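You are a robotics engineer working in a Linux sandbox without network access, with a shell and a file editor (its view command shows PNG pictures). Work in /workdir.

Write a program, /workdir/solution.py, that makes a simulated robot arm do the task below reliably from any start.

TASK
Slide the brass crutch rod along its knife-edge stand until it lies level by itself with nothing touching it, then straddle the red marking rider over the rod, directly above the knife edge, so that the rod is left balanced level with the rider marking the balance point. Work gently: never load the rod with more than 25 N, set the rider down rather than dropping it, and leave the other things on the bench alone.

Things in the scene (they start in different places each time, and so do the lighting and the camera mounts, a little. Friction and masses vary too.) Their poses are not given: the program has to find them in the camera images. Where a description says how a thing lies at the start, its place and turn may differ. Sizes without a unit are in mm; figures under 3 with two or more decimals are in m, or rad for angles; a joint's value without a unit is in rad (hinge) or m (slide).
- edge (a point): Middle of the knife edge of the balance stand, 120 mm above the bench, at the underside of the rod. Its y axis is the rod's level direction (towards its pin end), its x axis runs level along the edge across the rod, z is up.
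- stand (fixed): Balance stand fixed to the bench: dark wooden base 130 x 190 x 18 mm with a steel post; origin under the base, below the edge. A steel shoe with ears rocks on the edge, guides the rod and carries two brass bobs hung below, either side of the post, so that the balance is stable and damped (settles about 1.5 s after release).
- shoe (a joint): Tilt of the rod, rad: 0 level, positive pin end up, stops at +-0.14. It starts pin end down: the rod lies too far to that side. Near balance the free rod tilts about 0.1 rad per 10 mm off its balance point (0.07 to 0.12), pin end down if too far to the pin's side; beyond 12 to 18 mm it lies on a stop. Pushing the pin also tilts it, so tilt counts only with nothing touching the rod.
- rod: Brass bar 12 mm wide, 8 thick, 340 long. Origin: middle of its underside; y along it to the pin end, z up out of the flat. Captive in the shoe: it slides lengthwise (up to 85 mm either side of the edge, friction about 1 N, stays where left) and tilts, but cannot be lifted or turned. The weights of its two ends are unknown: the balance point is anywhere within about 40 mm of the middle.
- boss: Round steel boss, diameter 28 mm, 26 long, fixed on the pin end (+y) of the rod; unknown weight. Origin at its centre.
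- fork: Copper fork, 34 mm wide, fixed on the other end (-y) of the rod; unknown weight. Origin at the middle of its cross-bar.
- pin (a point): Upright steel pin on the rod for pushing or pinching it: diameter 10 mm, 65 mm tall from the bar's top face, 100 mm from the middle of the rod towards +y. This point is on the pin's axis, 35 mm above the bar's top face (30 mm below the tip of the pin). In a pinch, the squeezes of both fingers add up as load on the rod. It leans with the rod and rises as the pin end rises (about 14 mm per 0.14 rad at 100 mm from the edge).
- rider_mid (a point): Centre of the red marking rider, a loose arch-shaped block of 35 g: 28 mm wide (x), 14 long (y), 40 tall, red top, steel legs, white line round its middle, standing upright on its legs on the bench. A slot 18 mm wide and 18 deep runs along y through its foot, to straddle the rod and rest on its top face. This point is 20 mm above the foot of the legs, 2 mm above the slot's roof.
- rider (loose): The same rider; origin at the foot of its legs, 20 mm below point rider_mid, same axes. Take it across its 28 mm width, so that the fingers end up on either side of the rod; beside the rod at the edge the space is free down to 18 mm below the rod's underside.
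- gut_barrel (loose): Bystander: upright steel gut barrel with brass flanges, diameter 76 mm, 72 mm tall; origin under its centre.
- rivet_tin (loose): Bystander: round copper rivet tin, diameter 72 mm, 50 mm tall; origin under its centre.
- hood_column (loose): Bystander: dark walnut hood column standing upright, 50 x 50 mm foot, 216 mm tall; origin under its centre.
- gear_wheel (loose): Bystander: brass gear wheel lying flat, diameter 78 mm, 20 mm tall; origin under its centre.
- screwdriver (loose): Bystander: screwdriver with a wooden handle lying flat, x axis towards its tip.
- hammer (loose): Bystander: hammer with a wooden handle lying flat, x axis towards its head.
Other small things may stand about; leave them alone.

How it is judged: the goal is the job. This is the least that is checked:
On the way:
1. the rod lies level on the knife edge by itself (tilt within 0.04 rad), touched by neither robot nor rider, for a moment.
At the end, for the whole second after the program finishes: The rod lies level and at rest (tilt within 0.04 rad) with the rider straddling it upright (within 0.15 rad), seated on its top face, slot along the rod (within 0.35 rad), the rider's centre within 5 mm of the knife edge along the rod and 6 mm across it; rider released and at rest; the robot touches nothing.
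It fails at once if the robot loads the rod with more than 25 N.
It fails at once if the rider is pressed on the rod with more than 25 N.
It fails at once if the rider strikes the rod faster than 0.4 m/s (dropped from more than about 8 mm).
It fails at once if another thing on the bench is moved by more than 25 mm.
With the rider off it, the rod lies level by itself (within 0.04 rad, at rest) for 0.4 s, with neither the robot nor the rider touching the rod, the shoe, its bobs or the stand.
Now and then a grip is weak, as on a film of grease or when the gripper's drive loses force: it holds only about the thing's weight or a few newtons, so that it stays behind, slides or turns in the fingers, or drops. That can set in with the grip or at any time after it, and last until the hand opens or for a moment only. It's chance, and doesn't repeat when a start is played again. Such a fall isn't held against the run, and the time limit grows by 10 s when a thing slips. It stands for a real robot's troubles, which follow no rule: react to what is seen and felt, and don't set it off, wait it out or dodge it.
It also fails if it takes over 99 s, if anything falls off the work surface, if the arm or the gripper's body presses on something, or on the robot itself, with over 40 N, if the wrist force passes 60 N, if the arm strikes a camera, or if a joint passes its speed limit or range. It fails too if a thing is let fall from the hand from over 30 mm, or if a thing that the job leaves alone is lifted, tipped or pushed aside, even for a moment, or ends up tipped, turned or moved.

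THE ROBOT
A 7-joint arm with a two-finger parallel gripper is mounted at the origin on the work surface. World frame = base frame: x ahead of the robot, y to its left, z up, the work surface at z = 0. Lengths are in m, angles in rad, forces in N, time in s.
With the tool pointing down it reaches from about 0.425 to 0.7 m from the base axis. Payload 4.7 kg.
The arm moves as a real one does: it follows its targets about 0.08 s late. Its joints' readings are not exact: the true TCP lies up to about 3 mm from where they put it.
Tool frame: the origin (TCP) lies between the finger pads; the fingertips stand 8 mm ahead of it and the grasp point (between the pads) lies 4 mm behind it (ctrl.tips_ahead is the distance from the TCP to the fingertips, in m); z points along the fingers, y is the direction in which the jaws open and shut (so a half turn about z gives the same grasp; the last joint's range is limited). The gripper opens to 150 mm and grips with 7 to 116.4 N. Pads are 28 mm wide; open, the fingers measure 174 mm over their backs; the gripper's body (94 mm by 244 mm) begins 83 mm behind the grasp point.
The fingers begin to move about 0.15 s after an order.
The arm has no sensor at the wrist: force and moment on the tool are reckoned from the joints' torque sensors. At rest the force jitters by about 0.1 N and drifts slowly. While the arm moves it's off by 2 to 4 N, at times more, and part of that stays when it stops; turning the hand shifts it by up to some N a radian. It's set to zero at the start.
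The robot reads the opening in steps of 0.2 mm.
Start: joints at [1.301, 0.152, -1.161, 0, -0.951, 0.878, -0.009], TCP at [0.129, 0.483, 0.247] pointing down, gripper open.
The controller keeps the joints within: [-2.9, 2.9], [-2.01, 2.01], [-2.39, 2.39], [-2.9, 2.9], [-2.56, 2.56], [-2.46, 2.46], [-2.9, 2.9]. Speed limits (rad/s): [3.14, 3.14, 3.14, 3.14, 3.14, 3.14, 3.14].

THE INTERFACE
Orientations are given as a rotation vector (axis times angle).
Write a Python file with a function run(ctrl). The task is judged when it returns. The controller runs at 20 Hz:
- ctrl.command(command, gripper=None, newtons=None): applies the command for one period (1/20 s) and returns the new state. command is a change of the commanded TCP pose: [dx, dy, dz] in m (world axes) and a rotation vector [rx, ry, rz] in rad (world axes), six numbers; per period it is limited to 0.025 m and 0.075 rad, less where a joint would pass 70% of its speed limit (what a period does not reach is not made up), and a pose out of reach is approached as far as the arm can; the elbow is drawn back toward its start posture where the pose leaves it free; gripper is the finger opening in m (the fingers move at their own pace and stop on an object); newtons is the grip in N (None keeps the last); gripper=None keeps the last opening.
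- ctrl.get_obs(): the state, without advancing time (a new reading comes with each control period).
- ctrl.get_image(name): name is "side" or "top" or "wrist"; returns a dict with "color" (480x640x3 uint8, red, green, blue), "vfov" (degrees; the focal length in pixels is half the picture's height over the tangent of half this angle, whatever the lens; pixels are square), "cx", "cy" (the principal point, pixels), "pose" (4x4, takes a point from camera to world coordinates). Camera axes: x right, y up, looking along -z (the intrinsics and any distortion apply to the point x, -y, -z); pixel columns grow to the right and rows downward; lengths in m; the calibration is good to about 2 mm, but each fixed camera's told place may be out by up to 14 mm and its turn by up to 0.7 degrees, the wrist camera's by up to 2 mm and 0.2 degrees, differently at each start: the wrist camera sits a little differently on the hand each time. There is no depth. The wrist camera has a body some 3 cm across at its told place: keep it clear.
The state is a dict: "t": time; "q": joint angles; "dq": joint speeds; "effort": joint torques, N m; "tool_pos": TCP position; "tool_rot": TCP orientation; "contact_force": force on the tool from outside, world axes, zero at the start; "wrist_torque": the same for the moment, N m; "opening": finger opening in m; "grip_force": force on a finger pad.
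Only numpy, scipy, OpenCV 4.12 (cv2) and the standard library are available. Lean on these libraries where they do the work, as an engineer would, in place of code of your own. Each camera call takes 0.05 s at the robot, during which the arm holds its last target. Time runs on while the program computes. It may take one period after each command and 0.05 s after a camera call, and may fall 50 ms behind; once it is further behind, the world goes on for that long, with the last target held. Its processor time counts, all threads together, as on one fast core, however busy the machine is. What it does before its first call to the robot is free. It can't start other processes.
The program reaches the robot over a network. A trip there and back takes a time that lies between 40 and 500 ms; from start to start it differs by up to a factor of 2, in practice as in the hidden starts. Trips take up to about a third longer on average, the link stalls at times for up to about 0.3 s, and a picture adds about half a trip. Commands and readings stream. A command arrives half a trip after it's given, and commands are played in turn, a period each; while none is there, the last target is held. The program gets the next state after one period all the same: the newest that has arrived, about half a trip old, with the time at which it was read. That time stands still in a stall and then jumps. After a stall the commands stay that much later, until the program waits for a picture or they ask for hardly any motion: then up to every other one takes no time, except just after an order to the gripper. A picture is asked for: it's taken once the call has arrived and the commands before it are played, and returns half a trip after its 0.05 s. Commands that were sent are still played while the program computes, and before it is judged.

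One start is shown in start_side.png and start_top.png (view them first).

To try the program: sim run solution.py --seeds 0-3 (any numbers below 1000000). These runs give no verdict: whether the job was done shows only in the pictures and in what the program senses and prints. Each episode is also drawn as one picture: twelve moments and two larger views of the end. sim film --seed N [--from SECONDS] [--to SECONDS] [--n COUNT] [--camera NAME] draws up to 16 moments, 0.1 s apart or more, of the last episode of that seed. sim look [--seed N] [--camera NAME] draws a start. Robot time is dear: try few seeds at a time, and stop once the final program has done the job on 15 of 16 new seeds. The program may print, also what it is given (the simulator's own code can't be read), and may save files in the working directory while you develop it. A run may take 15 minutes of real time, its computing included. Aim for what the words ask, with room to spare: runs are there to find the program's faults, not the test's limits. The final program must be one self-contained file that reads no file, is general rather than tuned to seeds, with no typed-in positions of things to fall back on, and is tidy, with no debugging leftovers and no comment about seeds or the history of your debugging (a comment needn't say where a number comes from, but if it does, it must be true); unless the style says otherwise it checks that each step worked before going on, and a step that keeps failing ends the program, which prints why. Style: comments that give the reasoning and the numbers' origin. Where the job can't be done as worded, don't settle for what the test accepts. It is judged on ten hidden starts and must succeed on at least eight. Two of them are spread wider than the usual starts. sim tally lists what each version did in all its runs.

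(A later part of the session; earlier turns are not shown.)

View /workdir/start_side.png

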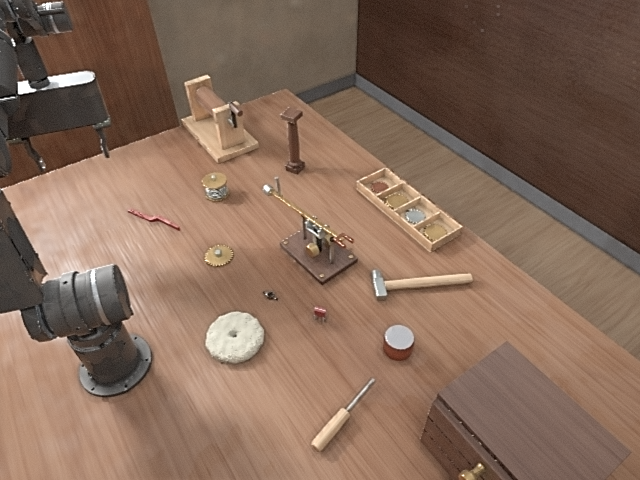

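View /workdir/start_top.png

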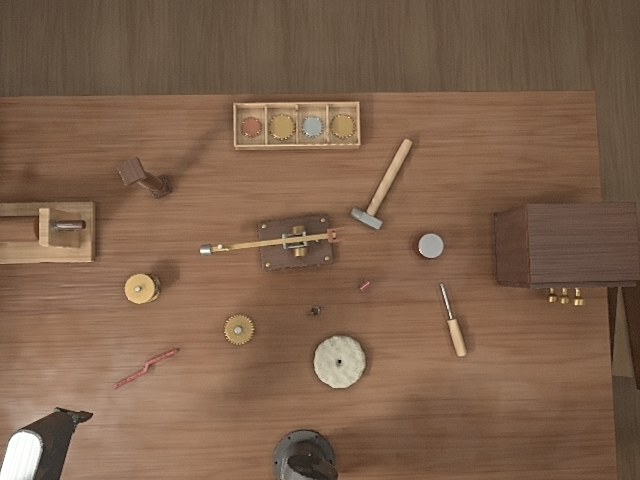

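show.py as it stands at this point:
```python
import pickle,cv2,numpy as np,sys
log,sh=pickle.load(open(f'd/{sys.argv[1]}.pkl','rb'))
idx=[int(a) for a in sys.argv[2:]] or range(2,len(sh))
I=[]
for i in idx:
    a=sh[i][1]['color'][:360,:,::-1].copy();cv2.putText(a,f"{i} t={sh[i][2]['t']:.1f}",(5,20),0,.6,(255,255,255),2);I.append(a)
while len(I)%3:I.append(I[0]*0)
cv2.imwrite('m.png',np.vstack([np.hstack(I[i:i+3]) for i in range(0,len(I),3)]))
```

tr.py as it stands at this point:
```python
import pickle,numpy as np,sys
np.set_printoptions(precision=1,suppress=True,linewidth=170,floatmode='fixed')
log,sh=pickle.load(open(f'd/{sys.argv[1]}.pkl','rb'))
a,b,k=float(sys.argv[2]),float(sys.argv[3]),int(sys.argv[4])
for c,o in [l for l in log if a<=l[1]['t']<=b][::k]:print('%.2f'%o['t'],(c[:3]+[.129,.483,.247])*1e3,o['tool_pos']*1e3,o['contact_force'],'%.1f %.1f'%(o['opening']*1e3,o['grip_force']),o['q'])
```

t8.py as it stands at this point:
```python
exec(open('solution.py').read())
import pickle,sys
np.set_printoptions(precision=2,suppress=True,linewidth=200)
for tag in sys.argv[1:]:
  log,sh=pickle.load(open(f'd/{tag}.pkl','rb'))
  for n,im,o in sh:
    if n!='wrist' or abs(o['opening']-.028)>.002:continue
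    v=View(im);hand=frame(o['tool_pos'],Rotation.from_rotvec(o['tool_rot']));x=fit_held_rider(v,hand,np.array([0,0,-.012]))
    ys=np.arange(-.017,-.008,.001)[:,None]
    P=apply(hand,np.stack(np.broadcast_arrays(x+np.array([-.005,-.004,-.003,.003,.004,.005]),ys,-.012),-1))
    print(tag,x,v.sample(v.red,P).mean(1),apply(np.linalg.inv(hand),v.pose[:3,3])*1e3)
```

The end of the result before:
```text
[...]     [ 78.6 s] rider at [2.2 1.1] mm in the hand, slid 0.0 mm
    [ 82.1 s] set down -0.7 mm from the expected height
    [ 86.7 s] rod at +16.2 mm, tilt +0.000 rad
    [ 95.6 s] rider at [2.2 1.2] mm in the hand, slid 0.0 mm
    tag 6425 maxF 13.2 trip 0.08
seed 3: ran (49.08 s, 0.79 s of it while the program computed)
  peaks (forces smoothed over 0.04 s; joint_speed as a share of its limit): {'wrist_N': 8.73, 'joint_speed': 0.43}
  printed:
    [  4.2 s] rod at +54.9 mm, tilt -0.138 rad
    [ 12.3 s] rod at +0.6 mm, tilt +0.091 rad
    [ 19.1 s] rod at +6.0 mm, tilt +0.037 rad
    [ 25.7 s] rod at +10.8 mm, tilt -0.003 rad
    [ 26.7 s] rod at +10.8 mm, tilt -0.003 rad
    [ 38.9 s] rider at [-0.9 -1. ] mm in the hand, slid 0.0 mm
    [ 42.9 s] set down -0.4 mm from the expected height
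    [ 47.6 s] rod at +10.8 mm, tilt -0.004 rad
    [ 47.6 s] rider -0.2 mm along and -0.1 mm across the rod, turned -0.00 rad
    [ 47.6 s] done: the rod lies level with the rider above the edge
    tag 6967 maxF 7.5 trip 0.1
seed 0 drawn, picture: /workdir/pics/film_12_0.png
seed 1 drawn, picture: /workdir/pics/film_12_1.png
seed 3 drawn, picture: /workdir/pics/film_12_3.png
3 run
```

```bash
cd /workdir; cat > t10.py <<'E'
exec(open('solution.py').read())
import pickle,sys
rows=[]
fo=fit_outline
def fit_outline(view,pixels,seen,att,fl):
    r=fo(view,pixels,seen,att,fl);a=np.zeros((480,640,3),np.uint8);a[pixels[:,1],pixels[:,0]]=(30+seen*225)[:,None]
    u,v=np.clip(pixels.mean(0).astype(int),30,[609,449]);k=5
    b=cv2.resize(np.vstack([x[v-30:v+30,u-30:u+30] for x in (im['color'][...,::-1],a)]),None,fx=k,fy=k,interpolation=0)
    c=(view.project(apply(r[1],box_points([-.014,-.007,.018],[.014,.007,.04])))-[u-30,v-90]+.5)*k
    cv2.polylines(b,[cv2.convexHull(c.astype(np.int32))],True,(0,0,255));rows.append(b);print(r[0]);raise StopIteration
for tag in sys.argv[1:]:
  log,sh=pickle.load(open(f'd/{tag}.pkl','rb'));st=find_stand(View(sh[0][1]))
  for i,(n,im,o) in enumerate(sh[2:]):
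    if abs(sh[i+1][2]['opening']-.028)<.002 and abs(o['opening']-.028)>.002 and len(rows)<6:
      try:fit_rider(View(im),apply(st,[0,0,.13]),lambda x:[SEAT_Z],['upright'])
      except StopIteration:pass
cv2.imwrite('m2.png',np.hstack(rows))
E
python3 t10.py 6425 3826; python3 show.py 3826 3 4 8 9 10 11 12 13 14; python3 tr.py 3826 6 27 6 | cut -c1-130; python3 tr.py 3826 56 60 2 | cut -c1-80
```

View /workdir/m2.png

View /workdir/pics/film_12_0.png

```text
0.2853972828247425
0.2960647462025365
0.2912500714372075
0.367426886290001
0.2361297825394977
0.24261993172945287
6.03 [503.9 -74.2 240.5] [504.2 -74.6 240.3] [ 3.0 -5.2 -2.7] 34.0 0.0 [-0.2  0.5 -0.8  0.1 -0.9  1.2  0.2]
6.33 [503.7 -74.2 240.4] [504.3 -73.9 240.4] [ 3.4 -5.2 -3.2] 41.3 0.0 [-0.2  0.5 -0.8  0.1 -0.9  1.2  0.2]
6.63 [503.4 -74.6 240.4] [504.1 -73.3 240.8] [ 2.6 -5.2 -2.1] 42.1 0.0 [-0.2  0.5 -0.8  0.1 -0.9  1.2  0.2]
6.93 [502.6 -75.7 240.4] [503.0 -71.7 239.7] [ 2.9 -5.5 -1.3] 42.1 0.0 [-0.2  0.5 -0.8  0.1 -0.9  1.2  0.3]
7.23 [501.3 -77.6 240.4] [501.3 -75.3 239.0] [ 3.6 -4.4 -2.9] 42.1 0.0 [-0.2  0.5 -0.8  0.1 -0.9  1.2  0.3]
7.53 [499.5 -80.3 240.4] [500.3 -78.7 239.8] [ 3.5 -4.6 -2.2] 42.1 0.0 [-0.3  0.5 -0.8  0.2 -0.9  1.3  0.4]
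7.83 [497.1 -83.7 240.4] [499.1 -85.8 240.7] [ 2.5 -5.7 -1.0] 42.1 0.0 [-0.3  0.5 -0.8  0.2 -0.9  1.3  0.6]
8.13 [494.3 -87.7 240.4] [495.8 -89.5 238.7] [ 1.3 -6.8 -2.2] 42.1 0.0 [-0.4  0.5 -0.8  0.3 -0.9  1.2  0.7]
8.43 [491.3 -92.1 240.4] [494.0 -94.7 238.4] [ 1.0 -7.6 -2.2] 42.1 0.0 [-0.5  0.4 -0.9  0.4 -0.9  1.2  0.9]
8.73 [488.0 -96.8 240.4] [490.3 -99.6 238.4] [ 1.1 -6.4 -3.2] 42.1 0.0 [-0.6  0.4 -1.0  0.4 -0.9  1.1  1.1]
9.03 [ 484.8 -101.4  240.4] [ 486.5 -104.8  238.6] [-0.9 -8.2 -3.0] 42.1 0.0 [-0.7  0.3 -1.2  0.5 -0.9  1.0  1.2]
9.33 [ 481.8 -105.8  240.4] [ 482.2 -111.9  238.8] [-1.3 -6.1 -3.5] 42.1 0.0 [-0.8  0.1 -1.4  0.6 -0.9  0.9  1.3]
9.63 [ 479.1 -109.7  240.4] [ 479.3 -116.3  239.4] [-3.7 -6.2 -2.5] 42.1 0.0 [-0.8  0.0 -1.5  0.6 -0.9  0.8  1.4]
9.93 [ 476.8 -112.9  240.4] [ 477.0 -115.6  239.5] [-4.3 -7.2 -3.1] 42.1 0.0 [-0.9 -0.1 -1.7  0.7 -0.9  0.7  1.5]
10.23 [ 475.1 -115.4  240.4] [ 473.2 -116.1  239.7] [-2.5 -7.2 -3.5] 42.1 0.0 [-0.9 -0.2 -1.8  0.7 -0.9  0.6  1.6]
10.53 [ 473.9 -117.1  240.4] [ 471.7 -116.1  239.8] [-4.5 -6.4 -3.8] 42.1 0.0 [-0.9 -0.3 -1.9  0.7 -0.9  0.5  1.7]
10.83 [ 473.3 -118.1  240.4] [ 472.8 -117.2  239.9] [-4.5 -4.8 -2.7] 42.1 0.0 [-0.9 -0.4 -1.9  0.8 -0.9  0.5  1.8]
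11.13 [ 473.0 -118.4  240.4] [ 472.8 -118.1  239.9] [-5.2 -5.6 -4.4] 42.1 0.0 [-0.9 -0.4 -2.0  0.8 -0.9  0.4  1.8]
11.43 [ 473.0 -118.5  240.4] [ 472.8 -118.5  239.9] [-5.5 -4.8 -5.0] 42.1 0.0 [-0.9 -0.4 -2.0  0.8 -0.9  0.4  1.8]
11.73 [ 473.1 -118.5  240.0] [ 472.9 -118.6  239.9] [-5.1 -4.7 -4.7] 42.1 0.0 [-0.9 -0.4 -2.0  0.8 -0.9  0.4  1.8]
12.03 [ 473.2 -118.6  221.6] [ 473.3 -119.2  235.7] [-4.0 -5.4 -3.0] 42.1 0.0 [-0.9 -0.4 -2.0  0.8 -0.9  0.4  1.8]
12.33 [ 473.2 -118.6  172.3] [ 473.1 -119.5  199.5] [-4.2 -5.8 -0.7] 42.1 0.0 [-0.9 -0.4 -2.1  0.8 -0.9  0.4  1.7]
12.63 [ 473.2 -118.6  116.5] [ 473.0 -119.8  142.5] [-5.1 -5.4 -2.1] 42.1 0.0 [-0.9 -0.4 -2.2  0.8 -0.8  0.3  1.6]
12.93 [ 473.2 -118.6   85.2] [ 473.1 -121.2   95.8] [-4.6 -5.0 -2.7] 42.1 0.0 [-0.9 -0.3 -2.2  0.9 -0.8  0.3  1.5]
13.23 [ 480.6 -116.1   73.8] [ 474.4 -121.3   80.0] [-5.0 -6.3 -2.5] 42.1 0.0 [-0.9 -0.3 -2.3  0.9 -0.8  0.3  1.5]
13.53 [ 499.4 -109.6   53.8] [ 490.6 -113.6   62.6] [-4.8 -4.9 -3.6] 42.1 0.0 [-0.9 -0.2 -2.3  0.9 -0.7  0.2  1.4]
13.83 [ 503.3 -108.3   49.7] [ 502.5 -107.1   47.9] [-5.5 -6.0 -3.5] 42.1 0.0 [-0.8 -0.1 -2.3  1.0 -0.7  0.2  1.4]
14.13 [ 503.6 -109.0   50.0] [ 503.0 -106.5   47.9] [-5.6 -4.8 -2.6] 42.1 0.0 [-0.8 -0.1 -2.3  1.0 -0.7  0.2  1.4]
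14.43 [ 510.6 -107.7   43.6] [ 504.6 -107.9   46.8] [-5.0 -6.2 -3.1] 42.1 0.0 [-0.8 -0.1 -2.3  1.0 -0.7  0.2  1.4]
14.73 [ 521.1 -104.1   32.4] [ 515.7 -106.9   36.6] [-5.3 -5.9 -3.1] 42.1 0.0 [-0.8 -0.1 -2.3  1.0 -0.7  0.2  1.4]
15.03 [ 523.6 -103.3   29.8] [ 523.1 -103.3   29.5] [-5.2 -5.8 -2.9] 42.1 0.0 [-0.8 -0.1 -2.2  1.0 -0.7  0.2  1.4]
15.33 [ 523.6 -103.3   29.8] [ 523.5 -103.2   29.4] [-6.0 -6.4 -2.2] 42.1 0.0 [-0.8 -0.1 -2.2  1.0 -0.7  0.2  1.4]
15.63 [ 523.6 -103.3   29.8] [ 523.5 -103.2   29.4] [-5.3 -6.7 -2.7] 27.9 8.0 [-0.8 -0.1 -2.2  1.0 -0.7  0.2  1.4]
15.93 [ 520.8 -104.2   32.7] [ 523.5 -103.2   29.4] [-5.0 -6.3 -2.8] 27.9 8.0 [-0.8 -0.1 -2.2  1.0 -0.7  0.2  1.4]
16.23 [ 515.2 -106.2   38.7] [ 519.7 -106.7   37.3] [-4.1 -4.8 -2.8] 27.9 8.0 [-0.8 -0.1 -2.2  1.0 -0.7  0.2  1.4]
16.53 [ 500.9 -111.1   53.8] [ 512.7 -109.1   44.2] [-4.0 -5.1 -4.0] 27.9 8.0 [-0.8 -0.1 -2.2  1.0 -0.7  0.2  1.4]
16.83 [ 478.6 -118.8   77.3] [ 494.1 -111.6   62.0] [-3.4 -4.5 -3.8] 27.9 8.0 [-0.9 -0.2 -2.3  0.9 -0.7  0.2  1.4]
17.13 [ 472.4 -123.7   82.8] [ 475.2 -119.1   80.5] [-4.2 -5.7 -3.4] 27.9 8.0 [-0.9 -0.3 -2.3  0.9 -0.8  0.3  1.5]
17.43 [ 466.1 -141.9   82.8] [ 469.0 -119.8   81.2] [-5.3 -3.7 -4.0] 27.9 8.0 [-1.0 -0.2 -2.2  0.9 -0.8  0.3  1.4]
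17.73 [ 454.1 -177.1   82.8] [ 462.6 -150.3   81.4] [-5.0 -4.3 -4.0] 27.9 8.0 [-1.0 -0.1 -2.1  0.9 -0.8  0.4  1.3]
18.03 [ 439.3 -220.6   82.8] [ 449.8 -190.0   81.4] [-3.2 -4.7 -2.6] 27.9 8.0 [-1.1  0.1 -1.9  0.8 -0.8  0.6  1.1]
18.33 [ 426.1 -259.5   82.8] [ 435.2 -234.2   81.1] [-2.1 -6.0 -4.8] 27.9 8.0 [-1.1  0.3 -1.6  0.7 -0.8  0.7  1.0]
18.63 [ 418.0 -283.2   82.8] [ 421.1 -273.1   80.6] [-2.0 -5.9 -4.4] 27.9 8.0 [-1.1  0.5 -1.4  0.6 -0.8  0.9  0.9]
18.93 [ 416.7 -287.8   81.3] [ 414.0 -291.8   80.6] [-1.4 -6.5 -4.5] 27.9 8.0 [-1.1  0.6 -1.3  0.6 -0.9  0.9  0.9]
19.23 [ 426.4 -267.1   64.9] [ 418.0 -287.4   79.4] [-3.1 -9.0 -0.8] 27.9 8.0 [-1.1  0.6 -1.3  0.6 -0.9  0.9  0.9]
19.53 [ 436.9 -244.8   47.2] [ 428.8 -257.4   56.6] [-1.2 -6.9 -2.5] 27.9 8.0 [-1.1  0.6 -1.3  0.6 -0.9  0.9  0.9]
19.83 [ 438.3 -241.8   40.9] [ 439.6 -237.8   44.9] [-3.4 -6.7 -4.3] 27.9 8.0 [-1.0  0.6 -1.4  0.6 -0.9  0.8  0.9]
20.13 [ 438.3 -241.8   33.8] [ 438.9 -243.4   39.9] [-2.6 -6.3 -2.8] 27.9 8.0 [-1.1  0.6 -1.4  0.6 -0.9  0.8  0.9]
20.43 [ 438.3 -241.8   32.5] [ 438.6 -242.7   33.6] [-1.2 -8.2 -3.3] 27.9 8.0 [-1.1  0.6 -1.4  0.6 -0.9  0.8  0.9]
20.73 [ 438.3 -241.8   30.8] [ 438.5 -242.4   31.3] [-1.7 -6.3 -2.2] 27.9 8.0 [-1.1  0.6 -1.4  0.6 -0.9  0.8  0.9]
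21.03 [ 438.3 -241.8   29.2] [ 438.3 -241.6   29.8] [-2.8 -7.4 -2.5] 27.9 8.0 [-1.1  0.6 -1.4  0.6 -0.9  0.8  0.9]
21.33 [ 438.5 -243.1   31.5] [ 438.2 -241.3   29.7] [-1.7 -8.0  7.4] 27.9 8.0 [-1.1  0.6 -1.4  0.6 -0.9  0.8  0.9]
21.63 [ 438.5 -243.1   31.5] [ 437.5 -241.0   29.4] [-2.5 -6.8 -5.0] 34.0 0.0 [-1.1  0.6 -1.4  0.6 -0.9  0.8  0.9]
21.93 [ 437.4 -245.4   34.1] [ 438.0 -242.6   30.9] [-2.5 -6.5 -2.8] 42.1 0.0 [-1.1  0.6 -1.4  0.6 -0.9  0.8  0.9]
22.23 [ 433.0 -254.9   44.6] [ 438.2 -246.3   35.7] [-3.4 -5.6 -4.3] 42.1 0.0 [-1.1  0.6 -1.4  0.6 -0.9  0.8  0.9]
22.53 [ 429.9 -261.4   51.7] [ 432.3 -257.0   46.1] [-2.1 -6.7 -3.9] 42.1 0.0 [-1.1  0.6 -1.3  0.6 -0.9  0.8  0.9]
22.83 [ 417.8 -287.2   80.2] [ 425.9 -268.3   58.6] [-3.1 -5.4 -5.6] 42.1 0.0 [-1.1  0.6 -1.3  0.6 -0.9  0.9  0.9]
23.13 [ 416.0 -291.1  106.4] [ 415.1 -293.1   85.0] [-0.6 -5.6 -5.1] 42.1 0.0 [-1.1  0.6 -1.2  0.6 -0.9  0.9  0.9]
23.43 [ 416.0 -291.1  184.1] [ 415.8 -287.9  123.5] [-3.0 -6.4 -5.1] 42.1 0.0 [-1.1  0.6 -1.2  0.6 -0.9  1.0  0.9]
23.73 [ 416.0 -291.1  238.5] [ 416.6 -289.2  206.5] [-2.1 -7.6 -4.4] 42.1 0.0 [-1.1  0.5 -1.1  0.6 -1.0  1.1  1.0]
24.03 [ 416.0 -291.0  241.8] [ 414.8 -288.0  241.1] [-0.4 -7.6 -4.4] 42.1 0.0 [-1.1  0.5 -1.0  0.7 -1.0  1.1  1.1]
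24.33 [ 418.0 -286.6  241.8] [ 415.0 -289.4  241.3] [-1.9 -8.1 -3.4] 34.2 0.0 [-1.1  0.5 -1.0  0.7 -1.0  1.1  1.1]
24.63 [ 425.2 -269.9  241.8] [ 418.8 -283.2  242.0] [-4.2 -7.0 -3.1] 34.0 0.0 [-1.1  0.5 -1.0  0.7 -1.0  1.1  1.1]
24.93 [ 439.5 -237.1  241.8] [ 431.5 -256.9  241.6] [-2.1 -7.8 -4.5] 34.0 0.0 [-1.0  0.5 -1.0  0.6 -1.0  1.1  1.1]
25.23 [ 460.6 -188.5  241.8] [ 448.3 -215.1  242.0] [ -2.1 -10.3  -3.4] 34.0 0.0 [-0.9  0.4 -1.0  0.6 -1.0  1.1  1.0]
25.53 [ 487.3 -127.2  241.8] [ 471.2 -159.2  242.2] [ -1.8 -11.0  -3.0] 34.0 0.0 [-0.7  0.4 -1.0  0.5 -1.0  1.1  1.0]
25.83 [517.2 -58.5 241.8] [498.7 -93.4 243.9] [-0.7 -8.9 -2.5] 34.0 0.0 [-0.5  0.4 -0.9  0.4 -1.0  1.1  1.0]
26.13 [547.6  11.3 241.8] [530.5 -23.8 245.7] [ 0.3 -9.6 -2.6] 34.0 0.0 [-0.3  0.5 -0.9  0.3 -0.9  1.1  0.9]
26.43 [575.6  75.6 241.8] [559.5  46.0 245.8] [ 1.1 -9.3 -2.1] 34.0 0.0 [-0.1  0.5 -0.8  0.2 -0.9  1.1  0.9]
26.73 [598.7 128.8 241.8] [583.6 113.8 246.2] [ 2.7 -7.5 -1.9] 34.0 0.0 [ 0.1  0.5 -0.7  0.1 -0.9  1.1  0.8]
26.92 [615.3 166.9 241.8] [596.0 143.9 246.1] [ 1.8 -7.7 -2.0] 34.0 0.0 [ 0.2  0.6 -0.7  0.1 -0.8  1.2  0.8]
56.01 [ 436.4 -238.4   57.5] [ 436.7 -239.2   58.3] [-0.4 -0.9  0.7] 42.1 0.0 [-
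56.11 [ 436.3 -237.9   54.7] [ 436.4 -239.0   57.7] [-0.3 -1.0 -0.2] 42.1 0.0 [-
56.21 [ 436.3 -237.9   50.4] [ 435.7 -238.7   55.5] [-0.2 -0.2 -0.8] 42.1 0.0 [-
56.31 [ 436.3 -237.9   44.8] [ 435.8 -238.7   51.7] [0.2 0.1 1.0] 42.1 0.0 [-0.5
56.41 [ 436.3 -237.9   39.0] [ 435.7 -238.7   46.5] [0.5 1.1 0.9] 42.1 0.0 [-0.5
56.51 [ 436.3 -237.9   33.9] [ 435.8 -238.3   40.6] [ 1.6 -0.4  1.5] 42.1 0.0 [-
56.61 [ 436.3 -237.9   30.3] [ 435.9 -238.0   35.1] [ 0.4 -0.2  0.9] 42.1 0.0 [-
56.71 [ 436.3 -237.9   28.6] [ 436.0 -237.7   30.9] [0.5 0.6 1.6] 42.1 0.0 [-0.5
56.81 [ 436.3 -237.9   28.2] [ 436.1 -237.6   28.5] [-1.1 -0.2  1.0] 42.1 0.0 [-
56.91 [ 436.3 -237.9   28.2] [ 436.3 -237.7   27.8] [-0.8 -0.9  1.5] 42.1 0.0 [-
57.01 [ 436.3 -237.9   28.2] [ 436.5 -237.7   27.8] [-1.1 -0.4  1.5] 42.1 0.0 [-
57.11 [ 436.3 -237.9   28.2] [ 436.5 -237.7   27.8] [-1.1 -0.2  1.4] 42.1 0.0 [-
57.21 [ 436.3 -237.9   28.2] [ 436.4 -237.7   27.8] [-1.1 -0.2  1.6] 42.1 0.0 [-
57.31 [ 436.3 -237.9   28.2] [ 436.5 -237.7   27.8] [-1.3 -0.2  1.4] 33.1 0.0 [-
57.41 [ 436.3 -237.9   28.2] [ 436.5 -237.7   27.8] [-0.6  0.5  1.4] 28.0 8.0 [-
57.51 [ 436.3 -237.9   28.2] [ 436.5 -237.7   27.8] [-0.4  0.4  1.3] 27.9 7.7 [-
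57.77 [ 436.3 -237.9   28.7] [ 436.5 -237.7   27.8] [-0.3  0.2  1.4] 28.0 0.9 [-
57.88 [ 436.3 -237.9   30.7] [ 436.5 -237.7   27.8] [-0.3  0.2  1.2] 28.0 0.9 [-
57.98 [ 436.3 -237.9   34.2] [ 436.5 -237.7   27.8] [-0.3  0.4  1.1] 28.0 0.9 [-
58.08 [ 436.3 -237.9   37.7] [ 436.0 -237.5   27.8] [0.1 0.6 0.9] 28.0 0.9 [-0.5
58.17 [ 436.3 -237.9   39.8] [ 434.2 -236.4   29.9] [-0.6 -1.0 -1.8] 28.0 0.9 [-
58.27 [ 436.3 -237.9   41.6] [ 434.1 -236.4   34.7] [-1.3 -0.4 -0.0] 28.0 0.9 [-
58.38 [ 436.3 -237.9   45.9] [ 435.2 -237.0   38.1] [ 0.5  0.4 -1.4] 28.0 0.9 [-
58.48 [ 436.3 -237.9   54.0] [ 435.3 -237.1   41.9] [-0.3  0.8 -1.7] 28.0 0.9 [-
58.58 [ 436.3 -237.9   66.0] [ 435.5 -237.2   49.0] [-0.1  1.2 -3.2] 20.0 0.0 [-
58.67 [ 436.3 -237.9   66.0] [ 436.0 -237.4   60.0] [-0.2  0.0 -1.3] 2.4 0.0 [-0
58.77 [ 436.3 -237.9   66.0] [ 437.4 -238.2   67.2] [ 0.7  0.6 -0.5] 0.6 0.0 [-0
58.88 [ 436.3 -237.9   66.0] [ 437.5 -238.3   66.6] [-1.1  1.8 -2.4] 9.3 0.0 [-0
58.98 [ 436.3 -237.9   66.0] [ 437.0 -238.0   66.4] [-0.4  0.1 -1.4] 29.7 0.0 [-
59.08 [ 436.3 -237.9   66.0] [ 436.6 -237.8   66.8] [ 1.3 -0.4 -0.1] 40.4 0.0 [-
59.17 [ 436.3 -237.9   66.4] [ 436.2 -237.6   66.8] [-0.3  0.5 -0.4] 41.9 0.0 [-
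59.27 [ 436.3 -237.9   68.1] [ 436.0 -237.5   66.6] [-0.0  0.5 -0.7] 41.9 0.0 [-
59.38 [ 436.3 -237.9   71.7] [ 435.6 -237.2   66.6] [ 1.4  0.5 -0.8] 42.1 0.0 [-
59.48 [ 436.3 -237.9   76.7] [ 433.9 -236.3   67.3] [ 1.1  1.2 -2.1] 42.1 0.0 [-
59.58 [ 436.3 -237.9   82.0] [ 434.7 -236.7   72.2] [ 0.4  0.7 -0.6] 42.1 0.0 [-
59.67 [ 436.3 -237.9   86.6] [ 435.7 -237.3   78.5] [ 1.5  0.9 -1.9] 42.1 0.0 [-
59.77 [ 436.3 -237.9   89.8] [ 436.1 -237.5   84.0] [-0.6 -0.7 -1.6] 42.1 0.0 [-
59.88 [ 436.3 -237.9   94.7] [ 436.3 -237.6   88.1] [ 0.3 -0.7 -0.6] 42.1 0.0 [-
59.98 [ 436.3 -237.9  106.0] [ 435.9 -237.4   91.5] [ 1.4 -0.7 -2.5] 42.1 0.0 [-
```

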